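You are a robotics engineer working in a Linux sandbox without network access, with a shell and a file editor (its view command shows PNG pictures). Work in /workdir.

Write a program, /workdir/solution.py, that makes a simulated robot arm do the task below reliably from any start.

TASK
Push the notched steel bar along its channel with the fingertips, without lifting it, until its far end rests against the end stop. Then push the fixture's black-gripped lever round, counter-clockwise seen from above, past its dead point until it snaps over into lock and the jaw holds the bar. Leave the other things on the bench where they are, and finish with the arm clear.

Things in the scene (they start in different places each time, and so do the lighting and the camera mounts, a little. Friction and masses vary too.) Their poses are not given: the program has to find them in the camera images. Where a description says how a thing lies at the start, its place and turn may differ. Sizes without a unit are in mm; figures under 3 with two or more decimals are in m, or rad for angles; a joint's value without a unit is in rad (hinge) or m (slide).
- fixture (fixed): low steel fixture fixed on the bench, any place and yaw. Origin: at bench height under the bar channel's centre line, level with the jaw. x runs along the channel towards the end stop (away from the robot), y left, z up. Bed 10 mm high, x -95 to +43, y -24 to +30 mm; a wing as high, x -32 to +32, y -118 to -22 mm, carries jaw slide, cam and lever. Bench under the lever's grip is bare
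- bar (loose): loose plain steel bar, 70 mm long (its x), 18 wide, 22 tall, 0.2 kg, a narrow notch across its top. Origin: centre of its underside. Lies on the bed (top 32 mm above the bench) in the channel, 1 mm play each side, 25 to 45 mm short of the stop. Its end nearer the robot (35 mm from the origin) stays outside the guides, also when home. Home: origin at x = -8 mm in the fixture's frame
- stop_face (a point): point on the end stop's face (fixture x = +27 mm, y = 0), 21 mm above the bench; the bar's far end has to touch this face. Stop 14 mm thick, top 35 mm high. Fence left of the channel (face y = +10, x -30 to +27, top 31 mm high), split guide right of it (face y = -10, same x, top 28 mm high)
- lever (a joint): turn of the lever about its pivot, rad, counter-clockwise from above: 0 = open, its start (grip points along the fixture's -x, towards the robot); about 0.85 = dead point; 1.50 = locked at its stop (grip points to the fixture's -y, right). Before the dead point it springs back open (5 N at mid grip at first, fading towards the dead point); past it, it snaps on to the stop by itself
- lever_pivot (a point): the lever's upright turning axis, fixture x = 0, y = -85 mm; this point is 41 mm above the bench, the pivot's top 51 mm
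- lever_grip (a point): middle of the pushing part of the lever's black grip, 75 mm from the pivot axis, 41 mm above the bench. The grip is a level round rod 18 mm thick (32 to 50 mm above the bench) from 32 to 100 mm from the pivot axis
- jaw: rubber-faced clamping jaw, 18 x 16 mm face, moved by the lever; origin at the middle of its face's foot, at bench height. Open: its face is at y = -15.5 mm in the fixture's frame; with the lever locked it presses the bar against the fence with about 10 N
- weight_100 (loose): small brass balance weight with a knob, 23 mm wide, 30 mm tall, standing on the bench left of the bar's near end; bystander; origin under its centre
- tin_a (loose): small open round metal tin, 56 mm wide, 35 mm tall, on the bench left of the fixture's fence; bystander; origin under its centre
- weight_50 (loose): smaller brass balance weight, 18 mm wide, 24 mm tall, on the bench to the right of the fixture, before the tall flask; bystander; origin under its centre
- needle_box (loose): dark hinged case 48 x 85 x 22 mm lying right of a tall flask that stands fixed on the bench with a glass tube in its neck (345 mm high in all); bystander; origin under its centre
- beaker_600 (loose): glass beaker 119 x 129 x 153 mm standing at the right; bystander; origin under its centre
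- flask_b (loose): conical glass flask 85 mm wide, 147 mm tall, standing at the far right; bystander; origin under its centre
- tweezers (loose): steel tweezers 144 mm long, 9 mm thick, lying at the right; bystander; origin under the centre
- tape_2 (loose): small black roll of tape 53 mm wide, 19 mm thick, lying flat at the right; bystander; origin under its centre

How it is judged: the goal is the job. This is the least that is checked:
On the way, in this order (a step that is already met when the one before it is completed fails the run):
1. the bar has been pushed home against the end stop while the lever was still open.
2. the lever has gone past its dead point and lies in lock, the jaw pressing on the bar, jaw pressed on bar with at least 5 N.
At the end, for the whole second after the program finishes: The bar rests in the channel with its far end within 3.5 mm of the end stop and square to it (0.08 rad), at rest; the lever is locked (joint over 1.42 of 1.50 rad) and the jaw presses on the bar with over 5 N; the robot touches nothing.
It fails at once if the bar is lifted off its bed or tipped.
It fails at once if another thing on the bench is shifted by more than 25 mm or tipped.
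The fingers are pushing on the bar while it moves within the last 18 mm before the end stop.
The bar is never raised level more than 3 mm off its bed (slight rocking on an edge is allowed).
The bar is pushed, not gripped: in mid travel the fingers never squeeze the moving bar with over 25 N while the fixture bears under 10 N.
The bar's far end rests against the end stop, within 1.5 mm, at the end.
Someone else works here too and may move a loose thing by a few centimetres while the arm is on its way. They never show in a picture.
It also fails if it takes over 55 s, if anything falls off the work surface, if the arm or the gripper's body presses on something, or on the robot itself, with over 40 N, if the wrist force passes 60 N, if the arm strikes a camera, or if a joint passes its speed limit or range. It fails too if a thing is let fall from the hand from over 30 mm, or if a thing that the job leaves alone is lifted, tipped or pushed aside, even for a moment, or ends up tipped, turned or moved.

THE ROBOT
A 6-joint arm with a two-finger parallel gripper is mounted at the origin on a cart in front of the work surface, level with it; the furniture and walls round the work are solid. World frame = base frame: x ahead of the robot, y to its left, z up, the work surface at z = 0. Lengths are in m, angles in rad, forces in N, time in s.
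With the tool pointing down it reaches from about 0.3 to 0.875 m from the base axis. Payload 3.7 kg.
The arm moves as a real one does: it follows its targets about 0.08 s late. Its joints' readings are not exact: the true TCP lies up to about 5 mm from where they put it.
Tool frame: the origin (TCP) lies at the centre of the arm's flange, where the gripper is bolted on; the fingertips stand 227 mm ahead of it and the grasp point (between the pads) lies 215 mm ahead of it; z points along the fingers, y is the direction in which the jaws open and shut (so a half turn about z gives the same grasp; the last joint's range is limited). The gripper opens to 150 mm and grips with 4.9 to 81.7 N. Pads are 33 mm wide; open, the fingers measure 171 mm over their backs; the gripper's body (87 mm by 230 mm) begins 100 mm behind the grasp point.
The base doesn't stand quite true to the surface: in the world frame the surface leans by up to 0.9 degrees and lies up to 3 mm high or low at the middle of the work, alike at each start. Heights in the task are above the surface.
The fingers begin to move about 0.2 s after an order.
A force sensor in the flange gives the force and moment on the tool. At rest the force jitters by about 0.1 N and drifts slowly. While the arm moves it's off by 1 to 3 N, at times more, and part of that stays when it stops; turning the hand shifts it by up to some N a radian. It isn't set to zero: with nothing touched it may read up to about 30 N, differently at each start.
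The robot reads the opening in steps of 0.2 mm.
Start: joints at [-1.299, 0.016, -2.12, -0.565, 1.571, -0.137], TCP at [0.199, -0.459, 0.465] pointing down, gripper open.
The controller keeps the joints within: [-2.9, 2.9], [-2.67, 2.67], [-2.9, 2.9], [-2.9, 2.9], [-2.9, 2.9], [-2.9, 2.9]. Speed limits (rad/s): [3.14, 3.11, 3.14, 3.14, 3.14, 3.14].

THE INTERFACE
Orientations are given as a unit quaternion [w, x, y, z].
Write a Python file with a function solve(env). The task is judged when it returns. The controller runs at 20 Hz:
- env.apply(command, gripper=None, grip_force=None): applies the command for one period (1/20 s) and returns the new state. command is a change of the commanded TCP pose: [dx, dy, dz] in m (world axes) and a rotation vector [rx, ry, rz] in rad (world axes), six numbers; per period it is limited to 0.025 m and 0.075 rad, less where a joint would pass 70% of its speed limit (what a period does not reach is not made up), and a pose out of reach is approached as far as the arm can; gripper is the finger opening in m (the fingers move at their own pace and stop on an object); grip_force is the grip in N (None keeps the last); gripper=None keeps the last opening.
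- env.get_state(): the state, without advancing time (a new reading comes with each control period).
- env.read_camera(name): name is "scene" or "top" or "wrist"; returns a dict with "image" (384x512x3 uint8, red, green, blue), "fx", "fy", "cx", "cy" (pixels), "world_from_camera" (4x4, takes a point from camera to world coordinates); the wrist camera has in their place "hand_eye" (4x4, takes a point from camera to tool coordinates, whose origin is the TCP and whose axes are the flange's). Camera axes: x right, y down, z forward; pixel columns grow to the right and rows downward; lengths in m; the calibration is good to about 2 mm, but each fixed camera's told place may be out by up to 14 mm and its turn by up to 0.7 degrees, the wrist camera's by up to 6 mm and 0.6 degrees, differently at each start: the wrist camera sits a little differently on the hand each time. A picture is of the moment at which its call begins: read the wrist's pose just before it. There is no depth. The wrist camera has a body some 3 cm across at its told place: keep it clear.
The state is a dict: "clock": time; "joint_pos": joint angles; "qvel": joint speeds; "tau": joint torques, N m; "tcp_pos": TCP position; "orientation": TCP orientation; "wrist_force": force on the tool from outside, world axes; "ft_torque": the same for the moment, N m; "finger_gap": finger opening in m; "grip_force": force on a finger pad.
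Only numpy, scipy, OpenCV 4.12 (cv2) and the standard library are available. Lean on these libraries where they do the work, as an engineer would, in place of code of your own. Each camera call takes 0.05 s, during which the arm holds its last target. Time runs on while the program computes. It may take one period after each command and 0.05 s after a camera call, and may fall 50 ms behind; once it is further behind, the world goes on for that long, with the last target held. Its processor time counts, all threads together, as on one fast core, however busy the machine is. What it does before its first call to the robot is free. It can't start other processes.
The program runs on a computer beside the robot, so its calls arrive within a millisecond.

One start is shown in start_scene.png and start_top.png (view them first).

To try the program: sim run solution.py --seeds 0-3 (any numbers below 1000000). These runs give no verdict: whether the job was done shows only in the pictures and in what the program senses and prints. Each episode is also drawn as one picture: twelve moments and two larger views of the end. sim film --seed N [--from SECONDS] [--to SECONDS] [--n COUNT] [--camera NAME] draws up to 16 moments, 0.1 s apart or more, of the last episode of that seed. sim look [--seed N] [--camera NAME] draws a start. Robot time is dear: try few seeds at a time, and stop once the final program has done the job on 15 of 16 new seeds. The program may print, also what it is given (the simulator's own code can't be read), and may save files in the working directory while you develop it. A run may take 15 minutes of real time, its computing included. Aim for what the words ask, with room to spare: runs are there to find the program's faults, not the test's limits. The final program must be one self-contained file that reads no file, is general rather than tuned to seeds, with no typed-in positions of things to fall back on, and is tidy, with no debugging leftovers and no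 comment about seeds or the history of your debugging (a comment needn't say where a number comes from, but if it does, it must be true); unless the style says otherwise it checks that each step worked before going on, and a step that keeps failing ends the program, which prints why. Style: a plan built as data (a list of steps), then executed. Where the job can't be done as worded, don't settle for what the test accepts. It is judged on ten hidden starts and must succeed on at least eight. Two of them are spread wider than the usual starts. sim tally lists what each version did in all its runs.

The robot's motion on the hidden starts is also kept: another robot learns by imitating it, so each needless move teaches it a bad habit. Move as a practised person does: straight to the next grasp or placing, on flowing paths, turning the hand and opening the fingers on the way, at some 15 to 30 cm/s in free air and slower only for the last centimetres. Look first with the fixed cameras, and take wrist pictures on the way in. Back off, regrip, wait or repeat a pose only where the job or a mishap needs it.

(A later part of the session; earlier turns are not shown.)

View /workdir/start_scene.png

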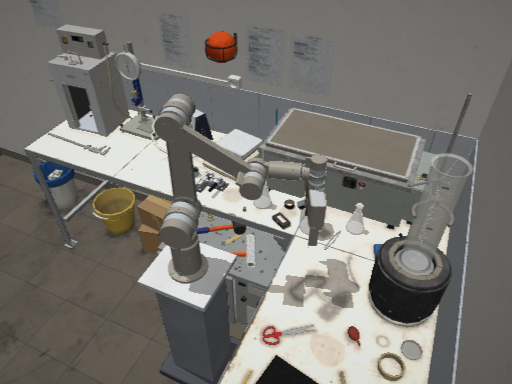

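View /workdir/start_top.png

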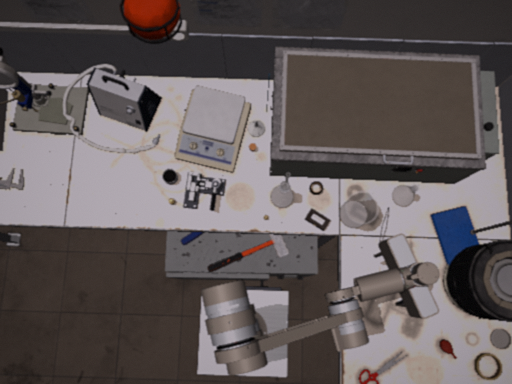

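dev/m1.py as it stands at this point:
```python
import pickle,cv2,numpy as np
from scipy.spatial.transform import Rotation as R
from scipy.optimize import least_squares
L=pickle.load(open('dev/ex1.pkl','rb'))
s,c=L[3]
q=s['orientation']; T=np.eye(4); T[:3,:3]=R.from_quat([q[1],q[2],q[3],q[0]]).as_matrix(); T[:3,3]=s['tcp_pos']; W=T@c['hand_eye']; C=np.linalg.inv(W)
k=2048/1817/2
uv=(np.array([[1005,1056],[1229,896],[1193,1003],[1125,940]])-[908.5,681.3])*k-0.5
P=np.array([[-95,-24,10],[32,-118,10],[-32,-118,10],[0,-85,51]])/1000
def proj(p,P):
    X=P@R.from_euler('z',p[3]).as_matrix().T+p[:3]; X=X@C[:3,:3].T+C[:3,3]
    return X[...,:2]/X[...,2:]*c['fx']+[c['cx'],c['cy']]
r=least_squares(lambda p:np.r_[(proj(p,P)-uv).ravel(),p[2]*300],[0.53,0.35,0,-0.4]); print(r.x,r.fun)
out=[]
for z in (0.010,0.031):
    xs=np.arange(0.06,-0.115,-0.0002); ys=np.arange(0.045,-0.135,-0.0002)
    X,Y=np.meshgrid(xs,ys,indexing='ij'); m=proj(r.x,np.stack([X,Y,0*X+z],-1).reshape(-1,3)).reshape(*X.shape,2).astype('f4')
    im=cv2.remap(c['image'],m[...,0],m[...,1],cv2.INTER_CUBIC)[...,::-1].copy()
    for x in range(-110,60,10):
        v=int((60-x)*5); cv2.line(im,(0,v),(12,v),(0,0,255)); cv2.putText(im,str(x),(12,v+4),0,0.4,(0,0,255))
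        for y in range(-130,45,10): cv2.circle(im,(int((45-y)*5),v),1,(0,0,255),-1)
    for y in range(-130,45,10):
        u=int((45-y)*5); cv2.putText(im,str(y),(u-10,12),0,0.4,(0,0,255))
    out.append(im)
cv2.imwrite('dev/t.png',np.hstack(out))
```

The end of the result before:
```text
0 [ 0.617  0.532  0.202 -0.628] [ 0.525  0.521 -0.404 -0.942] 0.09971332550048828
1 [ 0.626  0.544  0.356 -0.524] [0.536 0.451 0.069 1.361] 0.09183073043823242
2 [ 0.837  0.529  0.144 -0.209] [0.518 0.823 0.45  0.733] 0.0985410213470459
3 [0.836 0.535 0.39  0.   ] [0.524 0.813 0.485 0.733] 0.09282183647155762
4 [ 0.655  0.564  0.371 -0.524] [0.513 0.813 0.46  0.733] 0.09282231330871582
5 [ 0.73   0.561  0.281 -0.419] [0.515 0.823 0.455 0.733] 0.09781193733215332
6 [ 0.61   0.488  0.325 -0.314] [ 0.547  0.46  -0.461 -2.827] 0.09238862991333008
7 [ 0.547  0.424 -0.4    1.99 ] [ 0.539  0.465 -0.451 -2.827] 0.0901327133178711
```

```bash
cd /workdir; cat > dev/per.py <<'E'
import cv2, numpy as np
from scipy.spatial.transform import Rotation
from scipy.optimize import least_squares
MM=1e-3
def pose(xyz, rotvec=(0,0,0)):
    T=np.eye(4); T[:3,:3]=Rotation.from_rotvec(rotvec).as_matrix(); T[:3,3]=xyz; return T
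def carry(T,p): return np.asarray(p)@T[:3,:3].T+T[:3,3]
def tcp_pose(s):
    T=np.eye(4); T[:3,:3]=Rotation.from_quat(s['orientation'],scalar_first=True).as_matrix(); T[:3,3]=s['tcp_pos']; return T
class View:
    def __init__(s,shot,W):
        s.grey=cv2.cvtColor(shot['image'],cv2.COLOR_RGB2GRAY).astype('f4')
        s.f=np.array([shot['fx'],shot['fy']]); s.c=np.array([shot['cx'],shot['cy']]); s.W=W; s.C=np.linalg.inv(W)
    def pixels(s,P):
        X=carry(s.C,P); return X[...,:2]/X[...,2:]*s.f+s.c
    def on_level(s,uv,z):
        ray=s.W[:3,:3]@np.append((uv-s.c)/s.f,1); return s.W[:3,3]+ray*(z-s.W[2,3])/ray[2]
BOXES=[(-95,43,-24,30,0,10,0.25),(-32,32,-118,-22,0,10,0.25),
 (14,20,-52,-18,10,20,.75),(-20,-14,-52,-18,10,20,.75),(-6,6,-42,-22,15,24,.55),(-8,26,-102,-68,10,26,.6),
 (-30,-11,-19,-10,10,28,.85),(11,27,-19,-10,10,28,.85),(-12,12,-68,-45,10,30,1),(-30,27,10,22,10,31,.85),(-78,-8,-9,9,10,32,.85),(27,41,-16,24,10,35,.85),
 (-32,13,-98,-72,41,46,.6),(-100,-32,-94,-76,36,46,0)]
BOXES[-2]=(-13,13,-98,-72,36,46,.6)
CORN=np.array([[(x,y,z) for z in (b[5],b[4]) for x,y in ((b[0],b[2]),(b[1],b[2]),(b[1],b[3]),(b[0],b[3]))] for b in BOXES])*MM
def draw(view,T,margin):
    uv=view.pixels(carry(T,CORN)); lo=np.floor(uv.min((0,1))).astype(int)-margin; size=np.ceil(uv.max((0,1))).astype(int)+margin-lo
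    k=3
    im=np.ones(size[::-1]*k,'f4'); q=np.round((uv-lo+.5)*k-.5).astype('i4')
    for c,b in zip(q,BOXES):
        cv2.fillConvexPoly(im,cv2.convexHull(c),0.12); cv2.fillConvexPoly(im,c[:4],b[6])
    im=cv2.GaussianBlur(cv2.resize(im,size,interpolation=cv2.INTER_AREA),(0,0),0.6)
    return im,lo
def match(view,T,reach,masked):
    t,lo=draw(view,T,4)
    a=np.maximum(lo-reach,0); b=lo+t.shape[::-1]+reach
    win=view.grey[a[1]:b[1],a[0]:b[0]]
    if win.shape[0]<t.shape[0] or win.shape[1]<t.shape[1]: return 0,T
    mask=cv2.dilate((t<0.7).astype('u1'),np.ones((7,7))) if masked else None
    _,v,_,ij=cv2.minMaxLoc(cv2.matchTemplate(win,t,cv2.TM_CCOEFF_NORMED,mask=mask))
    T=T.copy(); T[:3,3]=view.on_level(view.pixels(T[:3,3])+a+ij-lo,0)
    return v,T
if __name__=='__main__':
    import pickle,time
    cv2.setNumThreads(1)
    for k in range(8):
        d=pickle.load(open(f'dev/d0_{k}.pkl','rb'))
        t=time.time(); v=View(d['top'],d['top']['world_from_camera'])
        c=[match(v,pose((0.55,y,0),(0,0,a)),55,False) for y in (-.4,0,.4) for a in np.radians(np.arange(-90,91,7.5))]
        t1=time.time()-t
        c.sort(key=lambda a:-a[0])
        f=lambda a:np.round([a[0],a[1][0,3],a[1][1,3],np.degrees(np.arctan2(a[1][1,0],a[1][0,0]))],3)
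        other=lambda c:[a for a in c if np.abs((f(a)-f(c[0]))[1:]/[.04,.04,20]).max()>1][0]
        print(k,f(c[0]),f(other(c)),t1)
        c=[match(v,T@pose((0,0,0),(0,0,a)),4,True) for _,T in c[:10] for a in (-.045,0,.045)]
        c.sort(key=lambda a:-a[0])
        print('    ',f(c[0]),f(other(c)),time.time()-t)
E
python3 dev/per.py
```

```text
0 [  0.709   0.533   0.209 -30.   ] [  0.607   0.511  -0.406 -60.   ] 0.12763166427612305
     [  0.894   0.532   0.205 -32.578] [  0.472   0.523  -0.421 -60.   ] 0.6219604015350342
1 [  0.732   0.545   0.353 -30.   ] [  0.494   0.352  -0.304 -82.5  ] 0.10844898223876953
     [  0.883   0.545   0.357 -30.   ] [ 0.41   0.468 -0.402 -4.922] 0.5594167709350586
2 [  0.865   0.528   0.143 -15.   ] [  0.555   0.514  -0.429 -67.5  ] 0.11544227600097656
     [  0.906   0.528   0.143 -12.422] [  0.439   0.54    0.116 -32.578] 0.5584385395050049
3 [0.913 0.534 0.388 0.   ] [  0.517   0.545   0.362 -22.5  ] 0.10925173759460449
     [0.89  0.534 0.388 0.   ] [ 0.41   0.523  0.411 22.5  ] 0.5388858318328857
4 [  0.764   0.563   0.369 -30.   ] [  0.526   0.495  -0.416 -75.   ] 0.10716867446899414
     [  0.917   0.563   0.369 -30.   ] [  0.463   0.503  -0.41  -64.922] 0.5561747550964355
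5 [  0.788   0.561   0.28  -22.5  ] [  0.466   0.567   0.245 -45.   ] 0.10445547103881836
     [  0.909   0.561   0.28  -22.5  ] [  0.42    0.567   0.249 -45.   ] 0.48691534996032715
6 [  0.715   0.487   0.324 -15.   ] [  0.575   0.512  -0.42  -52.5  ] 0.07842421531677246
     [  0.856   0.487   0.324 -17.578] [  0.487   0.52   -0.423 -49.922] 0.43042731285095215
7 [  0.588   0.515  -0.41  -52.5  ] [  0.574   0.511  -0.39  -22.5  ] 0.08147644996643066
     [  0.806   0.474   0.442 -25.078] [  0.46    0.523  -0.402 -47.578] 0.45996665954589844
```

```bash
cd /workdir; cat > dev/tm.py <<'E'
import cv2,numpy as np,time
cv2.setNumThreads(1)
for W,Tt in((165,55),(63,55),(64,56),(130,100),(260,200)):
    w=np.random.rand(W,W).astype('f4'); t=np.random.rand(Tt,Tt).astype('f4'); m=(t>.3).astype('u1')
    for name,f in dict(plain=lambda:cv2.matchTemplate(w,t,cv2.TM_CCOEFF_NORMED),ccorr=lambda:cv2.matchTemplate(w,t,cv2.TM_CCORR),mask=lambda:cv2.matchTemplate(w,t,cv2.TM_CCOEFF_NORMED,mask=m)).items():
        t0=time.process_time()
        for i in range(20): f()
        print(W,Tt,name,round((time.process_time()-t0)*50,2),'ms')
E
python3 dev/tm.py
```

```text
165 55 plain 0.66 ms
165 55 ccorr 0.37 ms
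165 55 mask 29.64 ms
63 55 plain 2.6 ms
63 55 ccorr 2.63 ms
63 55 mask 11.15 ms
64 56 plain 2.73 ms
64 56 ccorr 3.95 ms
64 56 mask 16.43 ms
130 100 plain 8.49 ms
130 100 ccorr 8.43 ms
130 100 mask 33.66 ms
260 200 plain 12.51 ms
260 200 ccorr 12.28 ms
260 200 mask 52.79 ms
```

```bash
cd /workdir; sed -i 's/cv2.setNumThreads(1)/cv2.setNumThreads(1); cv2.ipp.setUseIPP(False)/' dev/tm.py dev/per.py; python3 dev/tm.py; python3 dev/per.py
```

```text
165 55 plain 2.16 ms
165 55 ccorr 1.65 ms
165 55 mask 7.97 ms
63 55 plain 0.18 ms
63 55 ccorr 0.14 ms
63 55 mask 0.79 ms
64 56 plain 0.16 ms
64 56 ccorr 0.14 ms
64 56 mask 0.82 ms
130 100 plain 1.23 ms
130 100 ccorr 1.05 ms
130 100 mask 4.95 ms
260 200 plain 5.62 ms
260 200 ccorr 4.78 ms
260 200 mask 18.78 ms
0 [  0.709   0.533   0.209 -30.   ] [  0.607   0.511  -0.406 -60.   ] 0.11041450500488281
     [  0.894   0.532   0.205 -32.578] [  0.472   0.523  -0.421 -60.   ] 0.13996577262878418
1 [  0.732   0.545   0.353 -30.   ] [  0.494   0.352  -0.304 -82.5  ] 0.10723662376403809
     [  0.883   0.545   0.357 -30.   ] [ 0.41   0.468 -0.402 -4.922] 0.13451552391052246
2 [  0.865   0.528   0.143 -15.   ] [  0.555   0.514  -0.429 -67.5  ] 0.10628294944763184
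     [  0.906   0.528   0.143 -12.422] [  0.439   0.54    0.116 -32.578] 0.13328242301940918
3 [0.913 0.534 0.388 0.   ] [  0.517   0.545   0.362 -22.5  ] 0.10724496841430664
     [0.89  0.534 0.388 0.   ] [ 0.41   0.523  0.411 22.5  ] 0.1340179443359375
4 [  0.764   0.563   0.369 -30.   ] [  0.526   0.495  -0.416 -75.   ] 0.1067497730255127
     [  0.917   0.563   0.369 -30.   ] [  0.463   0.503  -0.41  -64.922] 0.1367957592010498
5 [  0.788   0.561   0.28  -22.5  ] [  0.466   0.567   0.245 -45.   ] 0.10505986213684082
     [  0.909   0.561   0.28  -22.5  ] [  0.42    0.567   0.249 -45.   ] 0.1321554183959961
6 [  0.715   0.487   0.324 -15.   ] [  0.575   0.512  -0.42  -52.5  ] 0.1054694652557373
     [  0.856   0.487   0.324 -17.578] [  0.487   0.52   -0.423 -49.922] 0.13285589218139648
7 [  0.588   0.515  -0.41  -52.5  ] [  0.574   0.511  -0.39  -22.5  ] 0.10697102546691895
     [  0.806   0.474   0.442 -25.078] [  0.46    0.523  -0.402 -47.578] 0.1360340118408203
```

```bash
cd /workdir; cat > dev/fing.py <<'E'
import sys; sys.path.insert(0,'dev')
from per import *
import pickle
def find_edges(view,P,Q,reach):
    # P points, Q points a little along the edge's direction (bright side: left of P->Q in the picture)
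    uv=view.pixels(P); t=view.pixels(Q)-uv; t/=np.linalg.norm(t,axis=1,keepdims=True); n=t[:,::-1]*[1,-1]
    s=np.arange(-reach-1,reach+1.01,.5); m=(uv[:,None]+s[:,None]*n[:,None]).astype('f4')
    g=cv2.remap(view.log,m[...,0],m[...,1],cv2.INTER_LINEAR); d=g[:,4:]-g[:,:-4]
    i=np.argmax(d,1); return uv+s[2:-2][i][:,None]*n,n,d.max(1)
def geom(g):
    E=[]
    for s in(-1,1):
        e=[((-11,g[0],227),(11,g[0],227)),((g[3],g[0],195),(g[1],g[0],225)),((g[2],84,225),(g[4],85.5,190))]
        e=[((11,g[0],227),(-11,g[0],227)),((g[1],g[0],225),(g[3],g[0],200)),((g[4],85.5,190),(g[2],85.5,223))]
        for a,b in e:
            a=np.array(a)*[1,s,1];b=np.array(b)*[1,s,1]
            if s>0:a,b=b,a
            E.append((a,b))
    E=np.array(E)*MM; u=np.linspace(0,1,14)[:,None]
    P=(E[:,None,0]*(1-u)+E[:,None,1]*u).reshape(-1,3); return P,P+np.repeat(E[:,1]-E[:,0],14,0)*.01
g=np.array([76.5,-14.5,12.5,-16.,13.])
V=[];pp=[]
for k in range(8):
    c=pickle.load(open(f'dev/d0_{k}.pkl','rb'))['wrist']; v=View(c,c['hand_eye']); v.log=np.log(cv2.GaussianBlur(v.grey,(0,0),.7)+40); v.im=c['image']; V.append(v)
pp=np.zeros((8,6))
for reach in(14,6,3,3):
    P,Q=geom(g); obs=[]
    for v,p in zip(V,pp):
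        T=np.linalg.inv(v.W@pose(p[:3]*MM,p[3:]*MM)@v.C); obs.append(find_edges(v,carry(T,P),carry(T,Q),reach))
    def res(x):
        P,_=geom(x[:5]); r=[]
        for v,p,(uv,n,d) in zip(V,x[5:].reshape(8,6),obs):
            T=np.linalg.inv(v.W@pose(p[:3]*MM,p[3:]*MM)@v.C); r.append(((v.pixels(carry(T,P))-uv)*n).sum(1)*(d>.15)); r.append(p/[3,3,3,6,6,6])
        return np.concatenate(r)
    r=least_squares(res,np.r_[g,pp.ravel()],loss='cauchy',f_scale=max(reach/5,.6)); g=r.x[:5]; pp=r.x[5:].reshape(8,6); print(g.round(2),np.median(abs(r.fun)))
print(pp.round(1)); rows=[]
for v,p,o in zip(V,pp,obs):
    f=4;im=cv2.resize((255*(v.im[...,::-1]/255.)**0.55).astype('u1'),None,fx=f,fy=f,interpolation=cv2.INTER_CUBIC)
    T=np.linalg.inv(v.W@pose(p[:3]*MM,p[3:]*MM)@v.C); print('tip shift',((carry(T,[0,0,.227])-[0,0,.227])/MM).round(1))
    for uv in v.pixels(carry(T,geom(g)[0])): cv2.circle(im,tuple(np.round((uv+.5)*f-.5).astype(int).tolist()),2,(0,0,255),-1)
    rows.append(np.hstack([im[185*f:305*f,30*f:140*f],im[185*f:305*f,370*f:480*f]]))
cv2.imwrite('dev/t.png',np.vstack([np.hstack(rows[i:i+2]) for i in range(0,8,2)]))
E
python3 dev/fing.py
```

View /workdir/dev/t.png

```text
[ 76.61 -17.08  14.38 -17.86  14.33] 0.3489642750140939
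[ 76.46 -17.86  13.68 -17.74  14.01] 0.21619579204909023
[ 76.51 -18.16  13.28 -18.04  13.82] 0.0909302907324035
[ 76.57 -18.24  13.3  -18.1   13.78] 0.05123976216690442
[[-2.4 -1.9  1.2  1.7  0.2  5.5]
 [-2.4 -2.5 -1.7  0.3 -0.8 -5.3]
 [-1.2  0.9  2.9  0.   0.6  1.7]
 [ 2.6 -1.   0.3  0.7  1.9  3.6]
 [-1.   3.6 -4.2 -0.3 -0.4  5.8]
 [-3.1  5.9 -1.  -1.6  0.6 -5.2]
 [-2.9 -0.   4.5  0.3  0.1  3.1]
 [ 0.1  0.4  1.8 -0.5  0.8  4.7]]
tip shift [-2.   2.5 -1.7]
tip shift [-2.9  2.4  1.1]
tip shift [ 1.5  1.1 -2.7]
tip shift [-1.1 -3.  -0.6]
tip shift [2.7 1.2 4.8]
tip shift [5.9 2.9 2.3]
tip shift [ 0.9  2.9 -4.4]
tip shift [ 0.9 -0.1 -1.6]
```

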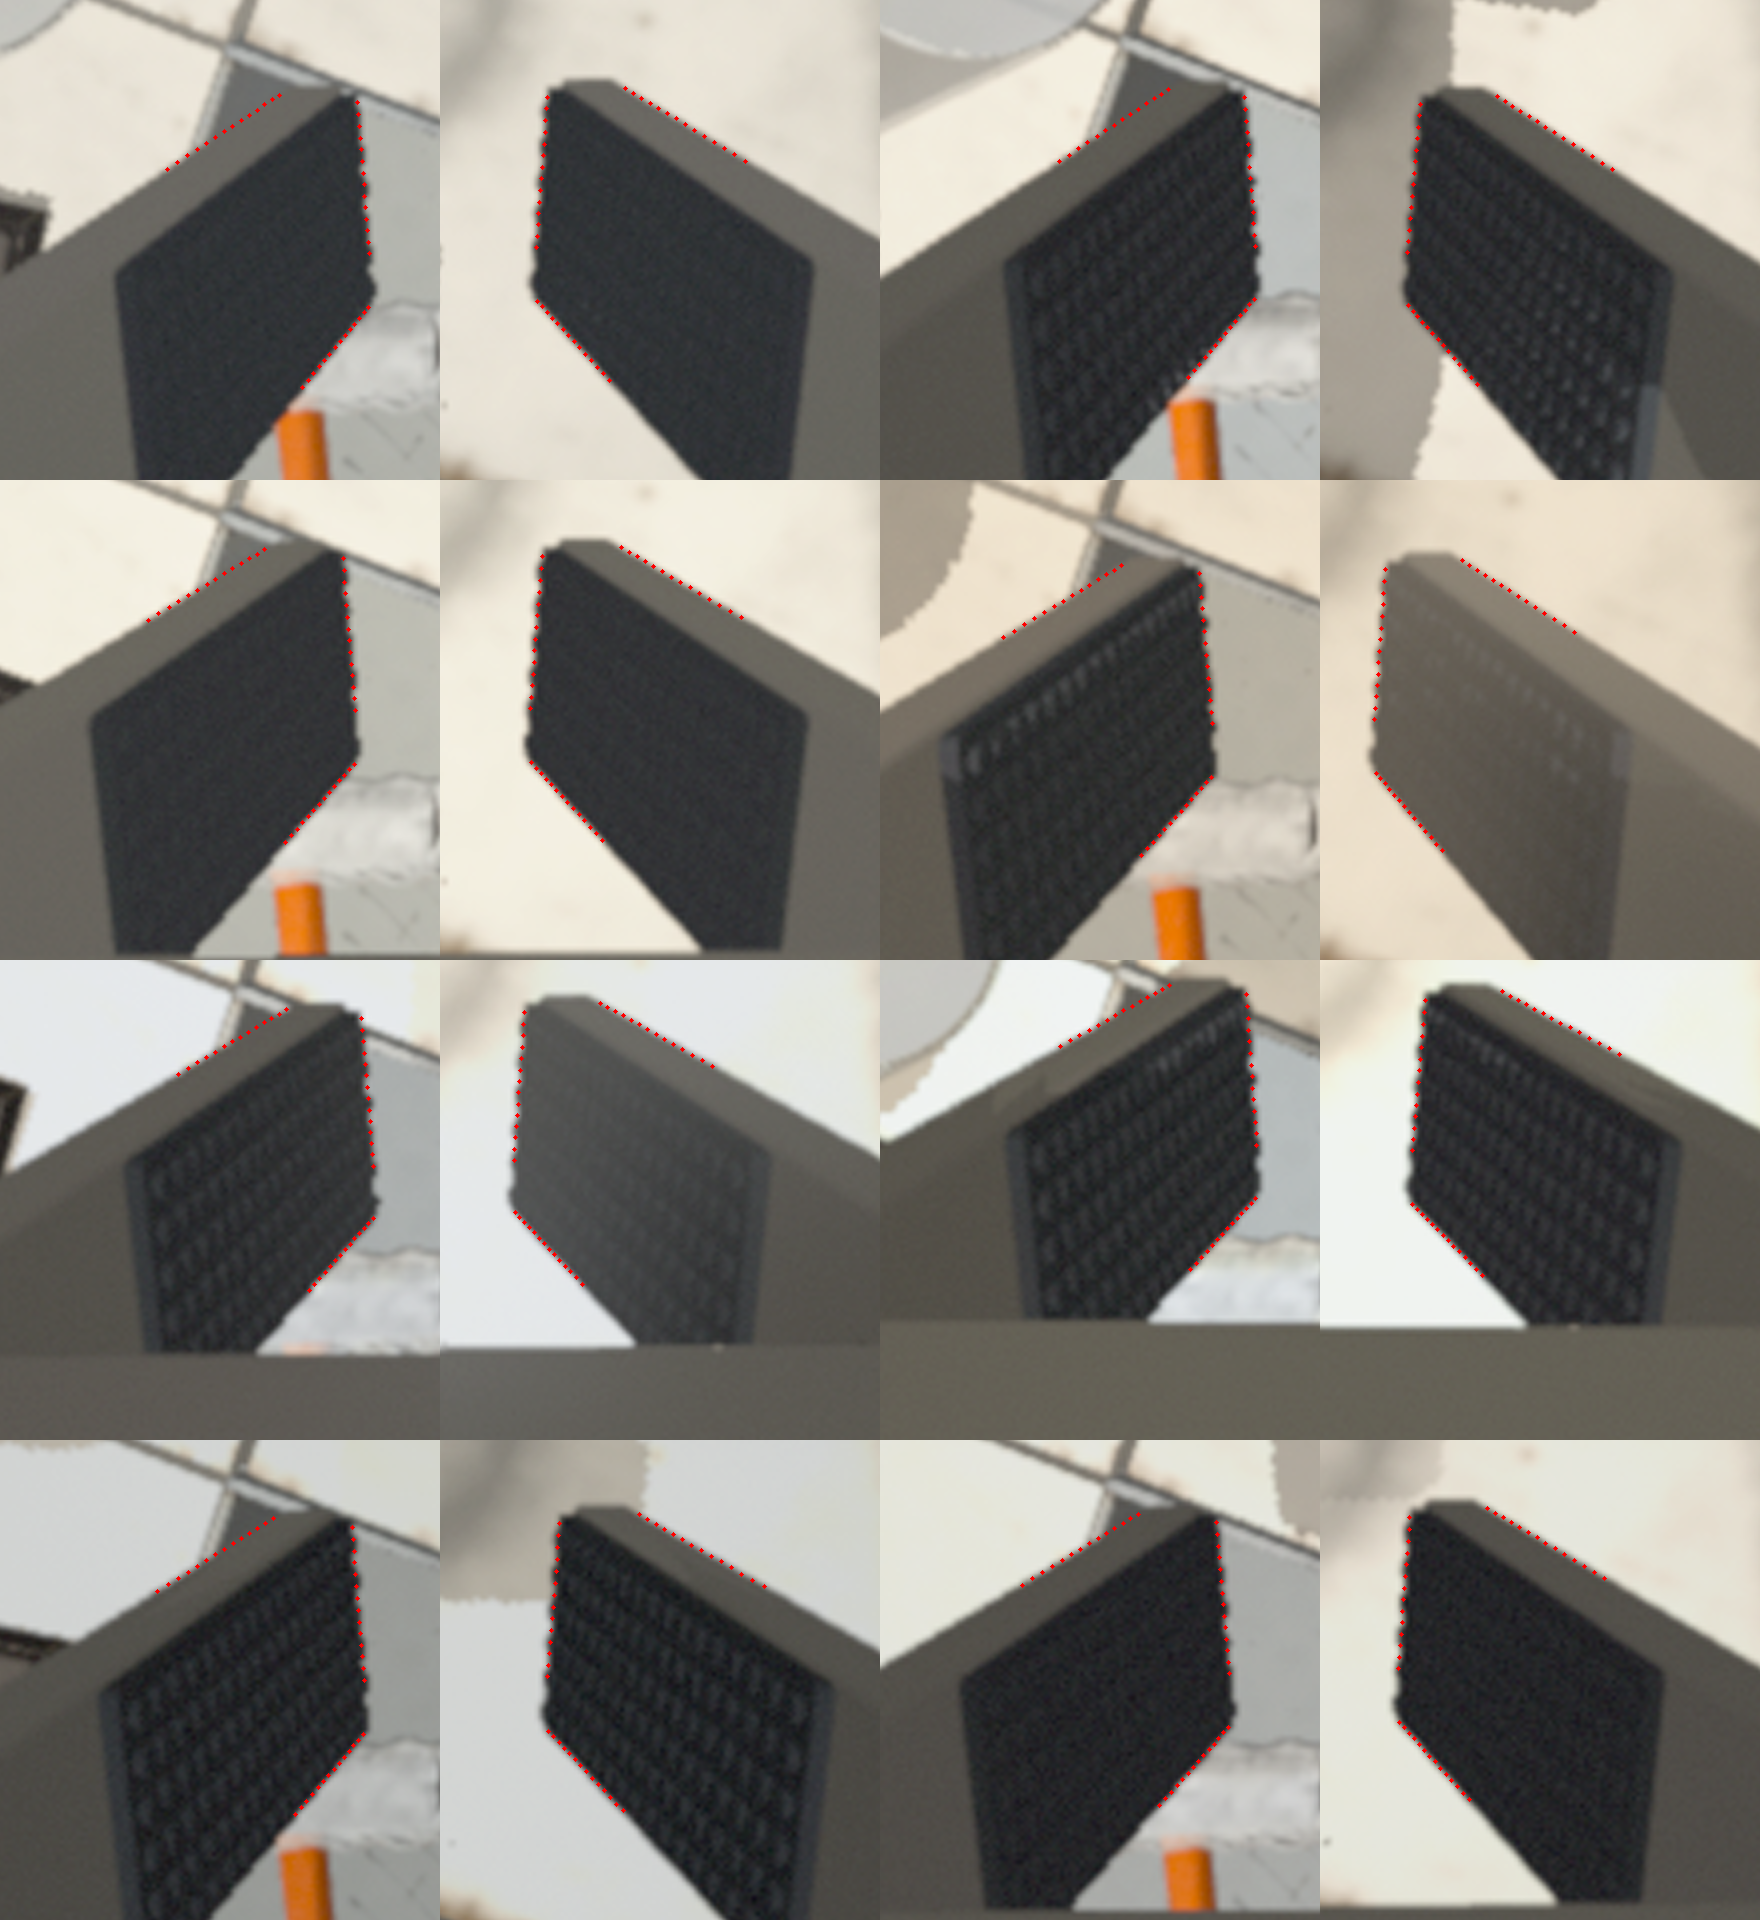

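```bash
cd /workdir; cat > solution.py <<'E'
"""Push a steel bar home in its fixture, then push the clamp lever over into lock.

The top camera finds the fixture roughly. Wrist pictures taken on the way in refine it and
show where the bar lies. Both pushes are made with the shut fingers and one turn of the hand:
the jaws' axis along the channel, so that the gripper's long body keeps over the fixture and
away from the tall things beside it. The job itself is the list PLAN at the end of the file.
"""
from collections import deque, namedtuple

import cv2
import numpy as np
from scipy.interpolate import BSpline
from scipy.optimize import least_squares
from scipy.spatial.transform import Rotation

cv2.setNumThreads(1)
cv2.ipp.setUseIPP(False)  # OpenCV's own template matching is the faster one on small windows

MM = 1e-3
PERIOD = 0.05

# The hand, in the tool frame.
TIP = 227 * MM             # flange to fingertips
BODY_ABOVE_TIP = 112 * MM
HALF_WIDTH = 16.5 * MM     # of the fingers, along tool x
HALF_THICK = 10.5 * MM     # of the two shut fingers, along tool y
HAND_TURN = np.pi / 2      # tool x against fixture x while pushing

# The fixture, in its own frame.
BAR_HALF = 35 * MM
BAR_TOP = 32 * MM
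BAR_HOME = -8 * MM
PIVOT = np.array([0, -85, 0]) * MM
GRIP_HEIGHT = 41 * MM
GRIP_RADIUS = 9 * MM
LEVER_DEAD, LEVER_LOCKED = 0.85, 1.42
TALLEST_THING = 345 * MM

# How the job is done.
SWING_RADIUS = 0.37        # the hand swings in close to the base, in front of the bench's things
SWING_HEIGHT = TALLEST_THING + 30 * MM - BODY_ABOVE_TIP
LOOK_HEIGHTS = (0.19, 0.11, 0.055)  # fingertip heights for the wrist pictures on the way in
HOP_HEIGHT = 75 * MM       # fingertips pass over every part of the fixture
CLEAR_HEIGHT = 140 * MM
BAR_PUSH_HEIGHT = 19 * MM
LEVER_PUSH_HEIGHT = 27 * MM
LEVER_PUSH_RADIUS = 68 * MM
STAND_OFF = 12 * MM        # room between the fingers and the thing they come down beside
ACCELERATION = 0.6
SEATING_FORCE = 6.0
BUMP_FORCE = 12.0
LEVER_FORCE = 25.0
HOME_TOLERANCE = 1.2 * MM

# Boxes that draw the fixture's likeness, lowest first: x0, x1, y0, y1, z0, z1 (mm), top's shade.
BOXES = np.array([
    (-95, 43, -24, 30, 0, 10, 0.25),     # bed
    (-32, 32, -118, -22, 0, 10, 0.25),   # wing
    (14, 20, -52, -18, 10, 20, 0.75),    # slide rails
    (-20, -14, -52, -18, 10, 20, 0.75),
    (-6, 6, -42, -22, 15, 24, 0.55),     # jaw rod
    (-8, 26, -102, -68, 10, 26, 0.6),    # cam
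    (-30, -11, -19, -10, 10, 28, 0.85),  # split guide
    (11, 27, -19, -10, 10, 28, 0.85),
    (-12, 12, -68, -45, 10, 30, 1.0),    # slide
    (-30, 27, 10, 22, 10, 31, 0.85),     # fence
    (-78, -8, -9, 9, 10, 32, 0.85),      # bar, about where it starts
    (27, 41, -16, 24, 10, 35, 0.85),     # end stop
    (-13, 13, -98, -72, 36, 46, 0.6),    # hub
    (-100, -32, -94, -76, 36, 46, 0.0),  # grip, lever open
])

# Edges for the fine fit, as chains of corners (mm), the brighter side on the left from above.
BASE_OUTLINE = [(-95, -24), (-95, 30), (43, 30), (43, -24), (32, -24), (32, -118),
                (-32, -118), (-32, -24), (-95, -24)]
BASE_HEIGHT = 10
TOP_EDGES = [
    [(27, 8, 35), (27, -16, 35), (41, -16, 35), (41, 24, 35), (27, 24, 35)],     # end stop
    [(25, 22, 31), (-30, 22, 31), (-30, 10, 31), (25, 10, 31)],                  # fence
    [(-30, -10, 28), (-30, -19, 28), (-11, -19, 28), (-11, -10, 28)],            # split guide
    [(25, -10, 28), (11, -10, 28), (11, -19, 28), (25, -19, 28)],
]
# Outline of one open finger as the wrist camera sees it, in the tool frame (mm).
FINGER_EDGES = [
    [(11, 76.5, 227), (-11, 76.5, 227)],      # pad's tip
    [(-16.5, 75, 222), (-16.5, 75, 195)],     # pad's far side
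    [(13.8, 85.5, 180), (13.4, 85.5, 223)],   # finger's back
]
# What hides the scene from the wrist camera, in the tool frame (mm): shut fingers, body.
HAND_BLIND = [
    [(x, y, z) for x in (-18, 18) for y in (-13, 13) for z in (115, 229)],
    [(x, y, 118) for x in (-60, 14) for y in (-120, 120)],
]


class StepFailed(Exception):
    """A step did not do what it should; the text says why."""


# ---------------------------------------------------------------------------- geometry

def pose(position=(0, 0, 0), rotvec=(0, 0, 0)):
    matrix = np.eye(4)
    matrix[:3, :3] = Rotation.from_rotvec(rotvec).as_matrix()
    matrix[:3, 3] = position
    return matrix


def carry(matrix, points):
    return np.asarray(points) @ matrix[:3, :3].T + matrix[:3, 3]


def heading(matrix):
    return np.arctan2(matrix[1, 0], matrix[0, 0])


def tool_pose(state):
    turn = Rotation.from_quat(state["orientation"], scalar_first=True)
    return pose(state["tcp_pos"], turn.as_rotvec())


def lever_axes(angle):
    """Unit vectors along the grip and across it, the way it is pushed."""
    cos, sin = np.cos(angle), np.sin(angle)
    return np.stack([-cos, -sin, 0 * cos], -1), np.stack([sin, -cos, 0 * cos], -1)


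def edge_samples(chains, spacing=2.5):
    """Points along chains of corners (mm), with the edge's direction at each, in metres."""
    points, directions = [], []
    for chain in chains:
        chain = np.array(chain, float)
        for a, b in zip(chain, chain[1:]):
            length = np.linalg.norm(b - a)
            along = np.linspace(1.5, length - 1.5, int(length / spacing))
            points.append(a + np.outer(along, b - a) / length)
            directions.append(np.tile((b - a) / length, (len(along), 1)))
    return np.vstack(points) * MM, np.vstack(directions)


# ---------------------------------------------------------------------------- vision

class View:
    """A grey picture, its camera, and which of its pixels show the scene."""

    def __init__(self, shot, camera_pose, shrink=1):
        self.grey = cv2.cvtColor(shot["image"], cv2.COLOR_RGB2GRAY).astype(np.float32)
        self.grey = cv2.resize(self.grey, None, fx=1 / shrink, fy=1 / shrink,
                               interpolation=cv2.INTER_AREA)
        self.log = np.log(cv2.GaussianBlur(self.grey, (0, 0), 0.7) + 40)
        self.open = np.ones(self.grey.shape, np.float32)
        self.focal = np.array([shot["fx"], shot["fy"]]) / shrink
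        self.centre = (np.array([shot["cx"], shot["cy"]]) + 0.5) / shrink - 0.5
        self.pose = camera_pose
        self.inverse = np.linalg.inv(camera_pose)

    def pixels(self, points):
        seen = carry(self.inverse, points)
        return seen[..., :2] / seen[..., 2:] * self.focal + self.centre

    def on_bench(self, pixel):
        ray = self.pose[:3, :3] @ np.append((pixel - self.centre) / self.focal, 1)
        return self.pose[:3, 3] - ray * self.pose[2, 3] / ray[2]

    def hide(self, points):
        hull = cv2.convexHull(np.round(self.pixels(points)).astype(np.int32))
        cv2.fillConvexPoly(self.open, hull, 0)

    def sample(self, pixels):
        """Log brightness at a 2-D array of pixels; NaN where the scene does not show."""
        grid = pixels.astype(np.float32)
        values = cv2.remap(self.log, grid, None, cv2.INTER_LINEAR)
        shown = cv2.remap(self.open, grid, None, cv2.INTER_LINEAR) > 0.99
        return np.where(shown, values, np.nan)


def draw_fixture(view, fixture, margin=4, fine=3):
    """The fixture's likeness as the view would show it, and the likeness's corner pixel."""
    corners = np.stack([BOXES[:, [0, 1, 1, 0] * 2], BOXES[:, [2, 2, 3, 3] * 2],
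                        BOXES[:, [5] * 4 + [4] * 4]], -1) * MM
    pixels = view.pixels(carry(fixture, corners))
    origin = np.floor(pixels.min((0, 1))).astype(int) - margin
    size = np.ceil(pixels.max((0, 1))).astype(int) + margin - origin
    canvas = np.ones(size[::-1] * fine, np.float32)
    outlines = np.round((pixels - origin + 0.5) * fine - 0.5).astype(np.int32)
    for outline, shade in zip(outlines, BOXES[:, 6]):
        cv2.fillConvexPoly(canvas, cv2.convexHull(outline), 0.12)
        cv2.fillConvexPoly(canvas, outline[:4], shade)
    likeness = cv2.resize(canvas, size, interpolation=cv2.INTER_AREA)
    return cv2.GaussianBlur(likeness, (0, 0), 0.6), origin


def match_fixture(view, guess, reach, close=True):
    """Slide the likeness up to `reach` pixels about a guess; return the best score and pose.

    A close match counts only the fixture and a rim of bench round it.
    """
    likeness, origin = draw_fixture(view, guess)
    size = np.array(likeness.shape[::-1])
    middle = tuple(origin + (size - 1) / 2)
    window = cv2.getRectSubPix(view.grey, size + 2 * reach, middle)
    mask = None
    if close:
        mask = cv2.dilate(np.uint8(likeness < 0.7), np.ones((7, 7), np.uint8))
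        mask[cv2.getRectSubPix(view.open, size, middle) < 1] = 0
    scores = cv2.matchTemplate(window, likeness, cv2.TM_CCOEFF_NORMED, mask=mask)
    _, score, _, shift = cv2.minMaxLoc(np.nan_to_num(scores, posinf=0))
    found = guess.copy()
    found[:3, 3] = view.on_bench(view.pixels(guess[:3, 3]) + shift - reach)
    return score, found


def best_match(view, guesses, reach):
    """The best close match about any of the guesses, each also turned a little both ways."""
    return max((match_fixture(view, guess @ pose(rotvec=(0, 0, turn)), reach)
                for guess in guesses for turn in (-0.045, 0, 0.045)), key=lambda m: m[0])


def search_fixture(view):
    """Search all of the arm's reach ahead, at every turn that points away from the robot."""
    rough = [match_fixture(view, pose((0.55, y, 0), (0, 0, yaw)), 55, close=False)
             for y in (-0.4, 0, 0.4) for yaw in np.radians(np.arange(-90, 91, 7.5))]
    rough.sort(key=lambda m: -m[0])
    return best_match(view, [found for _, found in rough[:20]], 4)


def fit_edges(view, guess, points, directions, spread, reaches):
    """Move a pose until its model edges lie on the picture's.

    `spread` is how far the guess may be out (3 lengths, 3 angles), `reaches` how many pixels
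    each round searches. Returns the pose and the number of points that lie on an edge.
    """
    def moved(change):
        return guess @ pose(change[:3] * spread[:3], change[3:] * spread[3:])

    change, agreeing = np.zeros(6), 0
    for reach in reaches:
        pixels = view.pixels(carry(moved(change), points))
        along = view.pixels(carry(moved(change), points + directions * MM)) - pixels
        across = along[:, ::-1] * [1, -1] / np.linalg.norm(along, axis=1, keepdims=True)
        offsets = np.arange(-reach - 1, reach + 1.1, 0.25)
        profiles = view.sample(pixels[:, None] + offsets[:, None] * across[:, None])
        rises = profiles[:, 8:] - profiles[:, :-8]
        usable = rises.max(1) > 0.15
        edges = (pixels + offsets[4:-4][rises.argmax(1), None] * across)[usable]

        def residuals(trial):
            misses = view.pixels(carry(moved(trial), points[usable])) - edges
            return np.append((misses * across[usable]).sum(1), trial)

        result = least_squares(residuals, change, loss="cauchy", f_scale=max(reach / 4, 0.7),
                               ftol=1e-3, max_nfev=12)
        change, agreeing = result.x, np.sum(np.abs(result.fun[:-6]) < 1)
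    return moved(change), agreeing


def calibrate_wrist(shot):
    """The wrist camera's pose on the tool, corrected by where it sees the open fingers."""
    mirrored = [[(x, -y, z) for x, y, z in chain] for chain in FINGER_EDGES]
    points, directions = edge_samples([chain[::-1] for chain in FINGER_EDGES] + mirrored)
    spread = np.array([4 * MM] * 3 + [0.004] * 3)
    hand, agreeing = fit_edges(View(shot, shot["hand_eye"]), np.eye(4), points, directions,
                               spread, (14, 6, 3))
    if agreeing < 0.45 * len(points):
        raise StepFailed("the wrist camera does not show the open fingers where they should be")
    return np.linalg.inv(hand) @ shot["hand_eye"]


def fit_fixture(view, guess, reaches):
    """The fixture's pose from its edges, or None if too few of them are seen."""
    outline, outline_way = edge_samples([[(x, y, BASE_HEIGHT) for x, y in BASE_OUTLINE]], 4)
    camera = carry(np.linalg.inv(guess), view.pose[:3, 3])
    side_shows = (np.cross([0, 0, 1], outline_way) * (camera - outline)).sum(1) > 0
    outline[side_shows, 2] = 0
    tops, tops_way = edge_samples(TOP_EDGES, 2)
    spread = np.array([5 * MM] * 3 + [0.005, 0.005, 0.03])
    found, agreeing = fit_edges(view, guess, np.vstack([outline, tops]),
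                                np.vstack([outline_way, tops_way]), spread, reaches)
    return found if agreeing >= 70 else None


def find_bar(view, fixture):
    """The bar's place along the channel, from its notch and its two ends; None if not seen."""
    step = 0.25 * MM
    xs = np.arange(-150 * MM, 40 * MM, step)
    x, y = np.meshgrid(xs, np.linspace(-5, 5, 7) * MM)
    strip = view.sample(view.pixels(carry(fixture, np.dstack([x, y, 0 * x + BAR_TOP]))))
    profile = np.median(strip, 0)
    places = np.arange(-105 * MM, BAR_HOME + 3 * MM, step)

    def shade(offset):
        return np.interp(places + offset, xs, profile)

    def end(side):
        drop = shade(side * (BAR_HALF - 1.2 * MM)) - shade(side * (BAR_HALF + 1.2 * MM))
        return np.nan_to_num(drop)

    notch = np.nan_to_num(np.minimum(shade(-3 * MM), shade(3 * MM))
                          - (shade(-0.7 * MM) + shade(0.7 * MM)) / 2)
    best = np.argmax(notch + 0.4 * (end(-1) + end(1)))
    return places[best] if notch[best] > 0.12 else None


def find_lever(view, fixture):
    """The lever's angle, from its black grip against the bench; None if not seen."""
    angles = np.arange(-0.15, 1.7, 0.01)
    along, across = lever_axes(angles)
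    axis = PIVOT + [0, 0, GRIP_HEIGHT] + along[:, None] * np.arange(46, 96, 2)[:, None] * MM

    def shade(offset):
        return view.sample(view.pixels(carry(fixture, axis + across[:, None] * offset)))

    contrast = sum(shade(side * (GRIP_RADIUS + 2 * MM)) - shade(side * (GRIP_RADIUS - 2 * MM))
                   for side in (-1, 1)) / 2
    scores = np.nansum(contrast, 1) / np.maximum(np.isfinite(contrast).sum(1), 8)
    return angles[scores.argmax()] if scores.max() > 0.3 else None


# ---------------------------------------------------------------------------- motion

def timed_path(knots, start_speed):
    """Set points (x, y, z, yaw), one per period, along a smooth curve guided by the knots.

    A knot is (x, y, z, yaw, speed). The curve starts and ends on the outer knots and
    rounds the corners at the others.
    """
    knots = np.array(knots, float)
    degree = min(2, len(knots) - 1)
    breaks = np.pad(np.linspace(0, 1, len(knots) - degree + 1), degree, "edge")
    curve = BSpline(breaks, knots, degree)(np.linspace(0, 1, 400))
    lengths = np.linalg.norm(np.diff(curve[:, :4], axis=0) * [1, 1, 1, 0.1], axis=1)
    distance = np.append(0, np.cumsum(lengths))
    squared = np.append(start_speed, curve[1:, 4]) ** 2
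    ramp = 2 * ACCELERATION * distance
    squared = np.minimum.accumulate(squared - ramp) + ramp
    squared = np.minimum.accumulate((squared + ramp)[::-1])[::-1] - ramp
    speeds = np.sqrt(np.maximum(squared, 1e-5))
    times = np.append(0, np.cumsum(2 * lengths / (speeds[1:] + speeds[:-1])))
    ticks = np.linspace(0, times[-1], max(round(times[-1] / PERIOD), 1) + 1)[1:]
    return np.column_stack([np.interp(ticks, times, column) for column in curve[:, :4].T])


class Arm:
    """Moves the fingertips, pointing down with the fingers shut, and feels for contact."""

    def __init__(self, env):
        self.env = env
        self.state = env.get_state()
        self.target = tool_pose(self.state)
        self.speed = 0.0
        self.forces = deque([self.state["wrist_force"]], maxlen=8)

    def tip(self):
        """Where the fingertips are."""
        return carry(tool_pose(self.state), [0, 0, TIP])

    def knot(self, frame, speed):
        """The fingertips' target as a knot in a frame."""
        local = np.linalg.inv(frame) @ self.target
        return (*carry(local, [0, 0, TIP]), heading(local), speed)

    def usual_force(self):
        """What the force sensor has been reading lately."""
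        return np.median(self.forces, axis=0)

    def send(self, frame, point):
        """Command one period's move to a set point given in a frame."""
        target = pose(carry(frame, point[:3]) + [0, 0, TIP], (0, 0, heading(frame) + point[3]))
        target = target @ pose(rotvec=(np.pi, 0, 0))
        shift = target[:3, 3] - self.target[:3, 3]
        turn = Rotation.from_matrix(target[:3, :3] @ self.target[:3, :3].T).as_rotvec()
        share = 1 / max(1, np.linalg.norm(shift) / 0.024, np.linalg.norm(turn) / 0.072)
        self.state = self.env.apply(np.append(shift, turn) * share, gripper=0.0)
        self.target[:3, :3] = pose(rotvec=turn * share)[:3, :3] @ self.target[:3, :3]
        self.target[:3, 3] += shift * share
        self.speed = np.linalg.norm(shift) * share / PERIOD
        self.forces.append(self.state["wrist_force"])

    def follow(self, frame, knots, limit, zero=None, watch=None):
        """Run along knots given in a frame; stop and return True if the force passes `limit`.

        The force counts from `zero`, or else from its recent readings. `watch` is called each
        period and returns the frame as now known; the path eases over to it.
        """
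        eased = used = frame
        for point in timed_path([self.knot(frame, knots[0][4]), *knots], self.speed):
            if watch:
                eased = eased + 0.4 * (watch() - eased)
                used = used + 0.4 * (eased - used)
            before = self.usual_force() if zero is None else zero
            self.send(used, point)
            if np.linalg.norm(self.state["wrist_force"] - before) > limit:
                self.speed = 0.0
                return True
        return False

    def lift(self, frame, height):
        """Raise the fingertips straight up, if they are below a height in a frame."""
        x, y, z, yaw, _ = self.knot(frame, 0)
        if z < height - MM:
            self.follow(frame, [(x, y, (z + height) / 2, yaw, 0.15), (x, y, height, yaw, 0)],
                        np.inf)


# ---------------------------------------------------------------------------- the job

class Job:
    """What is known of the scene, and the actions and checks that the plan is made of."""

    def __init__(self, env):
        self.env = env
        self.arm = Arm(env)
        self.hand_eye = None
        self.fixture = None
        self.measured = False          # whether the wrist camera has fixed the fixture's pose
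        self.bar = BAR_HOME - 35 * MM  # the middle of its starting range, until it is seen
        self.bar_seen = False
        self.seated = False

    def look(self):
        """Take a wrist picture, update the fixture and the bar, and return the view."""
        tool = tool_pose(self.env.get_state())
        shot = self.env.read_camera("wrist")

        def wrist_view(shrink):
            view = View(shot, tool @ self.hand_eye, shrink)
            for part in HAND_BLIND:
                view.hide(carry(tool, np.array(part) * MM))
            return view

        view = wrist_view(1)
        if self.measured:
            found = fit_fixture(view, self.fixture, (4, 2))
        else:
            score, guess = best_match(wrist_view(3), [self.fixture], 16)
            found = fit_fixture(view, guess, (7, 4, 2)) if score > 0.5 else None
        bar = None
        if found is not None:
            self.fixture, self.measured = found, True
        if self.measured:
            bar = find_bar(view, self.fixture)
        self.bar_seen = bar is not None
        if self.bar_seen:
            self.bar = bar
        return view

    def behind_bar(self):
        """The frame in which the fingertips touch the bar's near end at x = 0."""
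        return self.fixture @ pose((self.bar - BAR_HALF - HALF_THICK, 0, 0))

    # Actions. Each is told how often it has failed, and starts from where the hand is.

    def survey(self, failures):
        shot = self.env.read_camera("top")
        score, found = search_fixture(View(shot, shot["world_from_camera"]))
        self.fixture = found if score > 0.6 else None
        self.hand_eye = calibrate_wrist(self.env.read_camera("wrist"))

    def reach_bar(self, failures):
        heights = list(LOOK_HEIGHTS)
        if failures:
            self.arm.lift(self.fixture, LOOK_HEIGHTS[0])
            self.measured = False
            self.look()
            heights.pop(0)

        def watch():
            height = self.arm.tip()[2]
            if heights and height < heights[0]:
                heights.pop(0)
                self.look()
            if height < HOP_HEIGHT and not self.measured:
                raise StepFailed("the wrist camera does not find the fixture")
            return self.behind_bar()

        frame = self.behind_bar()
        knots = [(-STAND_OFF, 0, 0.10, HAND_TURN, 0.18),
                 (-STAND_OFF, 0, 0.04, HAND_TURN, 0.09),
                 (-STAND_OFF, 0, BAR_PUSH_HEIGHT, HAND_TURN, 0.05),
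                 (-STAND_OFF / 3, 0, BAR_PUSH_HEIGHT, HAND_TURN, 0.04)]
        if not failures:
            knots = self.swing(frame) + knots
        if self.arm.follow(frame, knots, BUMP_FORCE, watch=watch):
            raise StepFailed("the fingers met something on the way down")

    def swing(self, frame):
        """Knots that take the hand round the base to above a frame, turning it on the way."""
        start, goal = self.arm.tip(), frame[:3, 3]
        first, last = np.arctan2(start[1], start[0]), np.arctan2(goal[1], goal[0])
        yaw = self.arm.knot(frame, 0)[3]
        knots = []
        for share, turned in ((0.3, 0.3), (0.65, 0.75)):
            bearing = first + share * (last - first)
            point = (SWING_RADIUS * np.cos(bearing), SWING_RADIUS * np.sin(bearing), SWING_HEIGHT)
            knots.append((*carry(np.linalg.inv(frame), point),
                          yaw + turned * (HAND_TURN - yaw), 0.3))
        return knots + [(-STAND_OFF, -0.03, 0.21, HAND_TURN, 0.25)]

    def push_bar(self, failures):
        home = BAR_HOME - BAR_HALF - HALF_THICK
        zero = self.arm.usual_force()
        if failures:
            back = self.arm.knot(self.fixture, 0)[0] - STAND_OFF / 2
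            self.arm.follow(self.fixture, [(back, 0, BAR_PUSH_HEIGHT, HAND_TURN, 0.03)], np.inf)
            self.arm.speed = 0.0
            zero = self.arm.state["wrist_force"]
        start = self.arm.knot(self.fixture, 0)[0]
        profile = ((-12 * MM, 0.06), (-4 * MM, 0.015), (-2 * MM, 0.01), (6 * MM, 0.01))
        knots = [(home + x, 0, BAR_PUSH_HEIGHT, HAND_TURN, speed)
                 for x, speed in profile if home + x > start]
        self.seated = self.arm.follow(self.fixture, knots, SEATING_FORCE * (1 + failures), zero)

    def push_lever(self, failures):
        def pushing_at(angle, speed):
            along, across = lever_axes(np.array(angle))
            corner = PIVOT + LEVER_PUSH_RADIUS * along - GRIP_RADIUS * across
            return (corner[0] - HALF_THICK, corner[1] + HALF_WIDTH, LEVER_PUSH_HEIGHT,
                    HAND_TURN, speed)

        x, y = pushing_at(0, 0)[:2]
        if failures:
            self.arm.lift(self.fixture, HOP_HEIGHT)
            knots = [(x, y + STAND_OFF, HOP_HEIGHT + 0.01, HAND_TURN, 0.12),
                     (x, y + STAND_OFF, HOP_HEIGHT - 0.02, HAND_TURN, 0.08),
                     (x, y + STAND_OFF, LEVER_PUSH_HEIGHT, HAND_TURN, 0.05)]
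        else:
            back = self.arm.knot(self.fixture, 0)[0] - STAND_OFF
            knots = [(back, 0, BAR_PUSH_HEIGHT, HAND_TURN, 0.1),
                     (x, y + 2.5 * STAND_OFF, LEVER_PUSH_HEIGHT, HAND_TURN, 0.15)]
        last = min(LEVER_DEAD + 0.3 + 0.2 * failures, LEVER_LOCKED)
        knots += [pushing_at(0, 0.05)] + [pushing_at(a, 0.09) for a in np.linspace(0.15, last, 7)]
        x, y = knots[-1][:2]
        knots.append((x, y, HOP_HEIGHT, HAND_TURN, 0.15))
        if self.arm.follow(self.fixture, knots, LEVER_FORCE, self.free_force):
            raise StepFailed("the lever does not give way")

    def withdraw(self, failures):
        self.arm.lift(self.fixture, CLEAR_HEIGHT)

    # Checks. Each raises StepFailed if its step has not worked.

    def check_found(self):
        if self.fixture is None:
            raise StepFailed("the top camera shows nothing like the fixture")

    def check_behind_bar(self):
        if not self.bar_seen:
            raise StepFailed("the bar is not seen in its channel")
        x, y, z = carry(np.linalg.inv(self.behind_bar()), self.arm.tip())
        if x > 0 or abs(y) > 4 * MM or abs(z - BAR_PUSH_HEIGHT) > 5 * MM:
            raise StepFailed("the fingertips are not behind the bar")
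        self.free_force = self.arm.usual_force()

    def check_bar_home(self):
        if not self.seated:
            raise StepFailed("the bar did not come up against the stop")
        self.look()
        self.require_bar_home()

    def check_locked(self):
        self.require_locked(self.look())

    def check_finished(self):
        self.require_locked(self.look())
        self.require_bar_home()

    def require_bar_home(self):
        if not self.bar_seen:
            raise StepFailed("the bar is not seen in its channel")
        if BAR_HOME - self.bar > HOME_TOLERANCE:
            raise StepFailed(f"the bar is {(BAR_HOME - self.bar) / MM:.1f} mm short of the stop")

    def require_locked(self, view):
        angle = find_lever(view, self.fixture)
        if angle is None:
            raise StepFailed("the lever's grip is not seen")
        if angle < LEVER_LOCKED:
            raise StepFailed(f"the lever stands at {angle:.2f} rad, not in lock")


Step = namedtuple("Step", "name action check tries")

PLAN = [
    Step("find the fixture", Job.survey, Job.check_found, 3),
    Step("bring the fingertips behind the bar", Job.reach_bar, Job.check_behind_bar, 3),
    Step("push the bar home", Job.push_bar, Job.check_bar_home, 3),
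    Step("push the lever over into lock", Job.push_lever, Job.check_locked, 3),
    Step("withdraw", Job.withdraw, Job.check_finished, 2),
]


def carry_out(step, job):
    """Try a step until its check passes; return whether it did."""
    for failures in range(step.tries):
        try:
            step.action(job, failures)
            step.check(job)
            return True
        except StepFailed as reason:
            print(f"{step.name}: {reason}")
    return False


def solve(env):
    job = Job(env)
    for step in PLAN:
        if not carry_out(step, job):
            print(f"Stopped: could not {step.name} in {step.tries} tries.")
            if job.fixture is not None:
                job.arm.lift(job.fixture, CLEAR_HEIGHT)
            return
    print("Done: the bar is against the stop and the lever is locked.")
E
cat > dev/off.py <<'E'
import sys,pickle,time; sys.path.insert(0,'.')
from solution import *
import solution as S
for k in range(8):
    d=pickle.load(open(f'dev/d0_{k}.pkl','rb')); t=time.time()
    sc,F=search_fixture(View(d['top'],d['top']['world_from_camera'])); t1=time.time()
    H=calibrate_wrist(d['wrist']); t2=time.time()
    print(k,round(sc,2),F[:2,3].round(3),round(heading(F),2),((carry(d['wrist']['hand_eye']@np.linalg.inv(H),[0,0,TIP])-[0,0,TIP])/MM).round(1),round(t1-t,3),round(t2-t1,3))
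    if k==1: F1,H1=F,H
L=pickle.load(open('dev/ex1.pkl','rb'))
class E:
    def get_state(s): return L[3][0]
    def read_camera(s,n): return L[3][1]
j=Job(E()); j.fixture=F1; j.hand_eye=H1
t=time.time(); v=j.look(); print(time.time()-t,j.fixture,j.measured,j.bar,j.bar_seen,find_lever(v,j.fixture))
E
python3 dev/off.py
```

```text
0 0.89 [0.532 0.205] -0.57 [-1.8  2.7 -2. ] 0.182 0.023
1 0.88 [0.545 0.357] -0.52 [-2.9  2.4  0.8] 0.168 0.017
2 0.91 [0.528 0.143] -0.22 [ 1.5  1.2 -2.8] 0.167 0.016
3 0.89 [0.534 0.388] 0.0 [-1.  -2.9 -0.8] 0.168 0.015
4 0.92 [0.563 0.369] -0.52 [2.7 1.2 4.5] 0.17 0.015
5 0.91 [0.561 0.28 ] -0.39 [5.9 2.9 2. ] 0.173 0.017
6 0.86 [0.487 0.324] -0.31 [ 0.9  2.9 -4.7] 0.171 0.016
7 0.81 [0.474 0.442] -0.44 [ 0.9 -0.  -1.8] 0.177 0.016
0.04848456382751465 [[ 8.80019163e-01  4.74624804e-01 -1.72501325e-02  5.21735402e-01]
 [-4.74918888e-01  8.79075447e-01 -4.09683846e-02  3.54207354e-01]
 [-4.28044362e-03  4.42453773e-02  9.99011524e-01  3.70328780e-04]
 [ 0.00000000e+00  0.00000000e+00  0.00000000e+00  1.00000000e+00]] True -0.04124999999999994 True -0.01999999999999988
```

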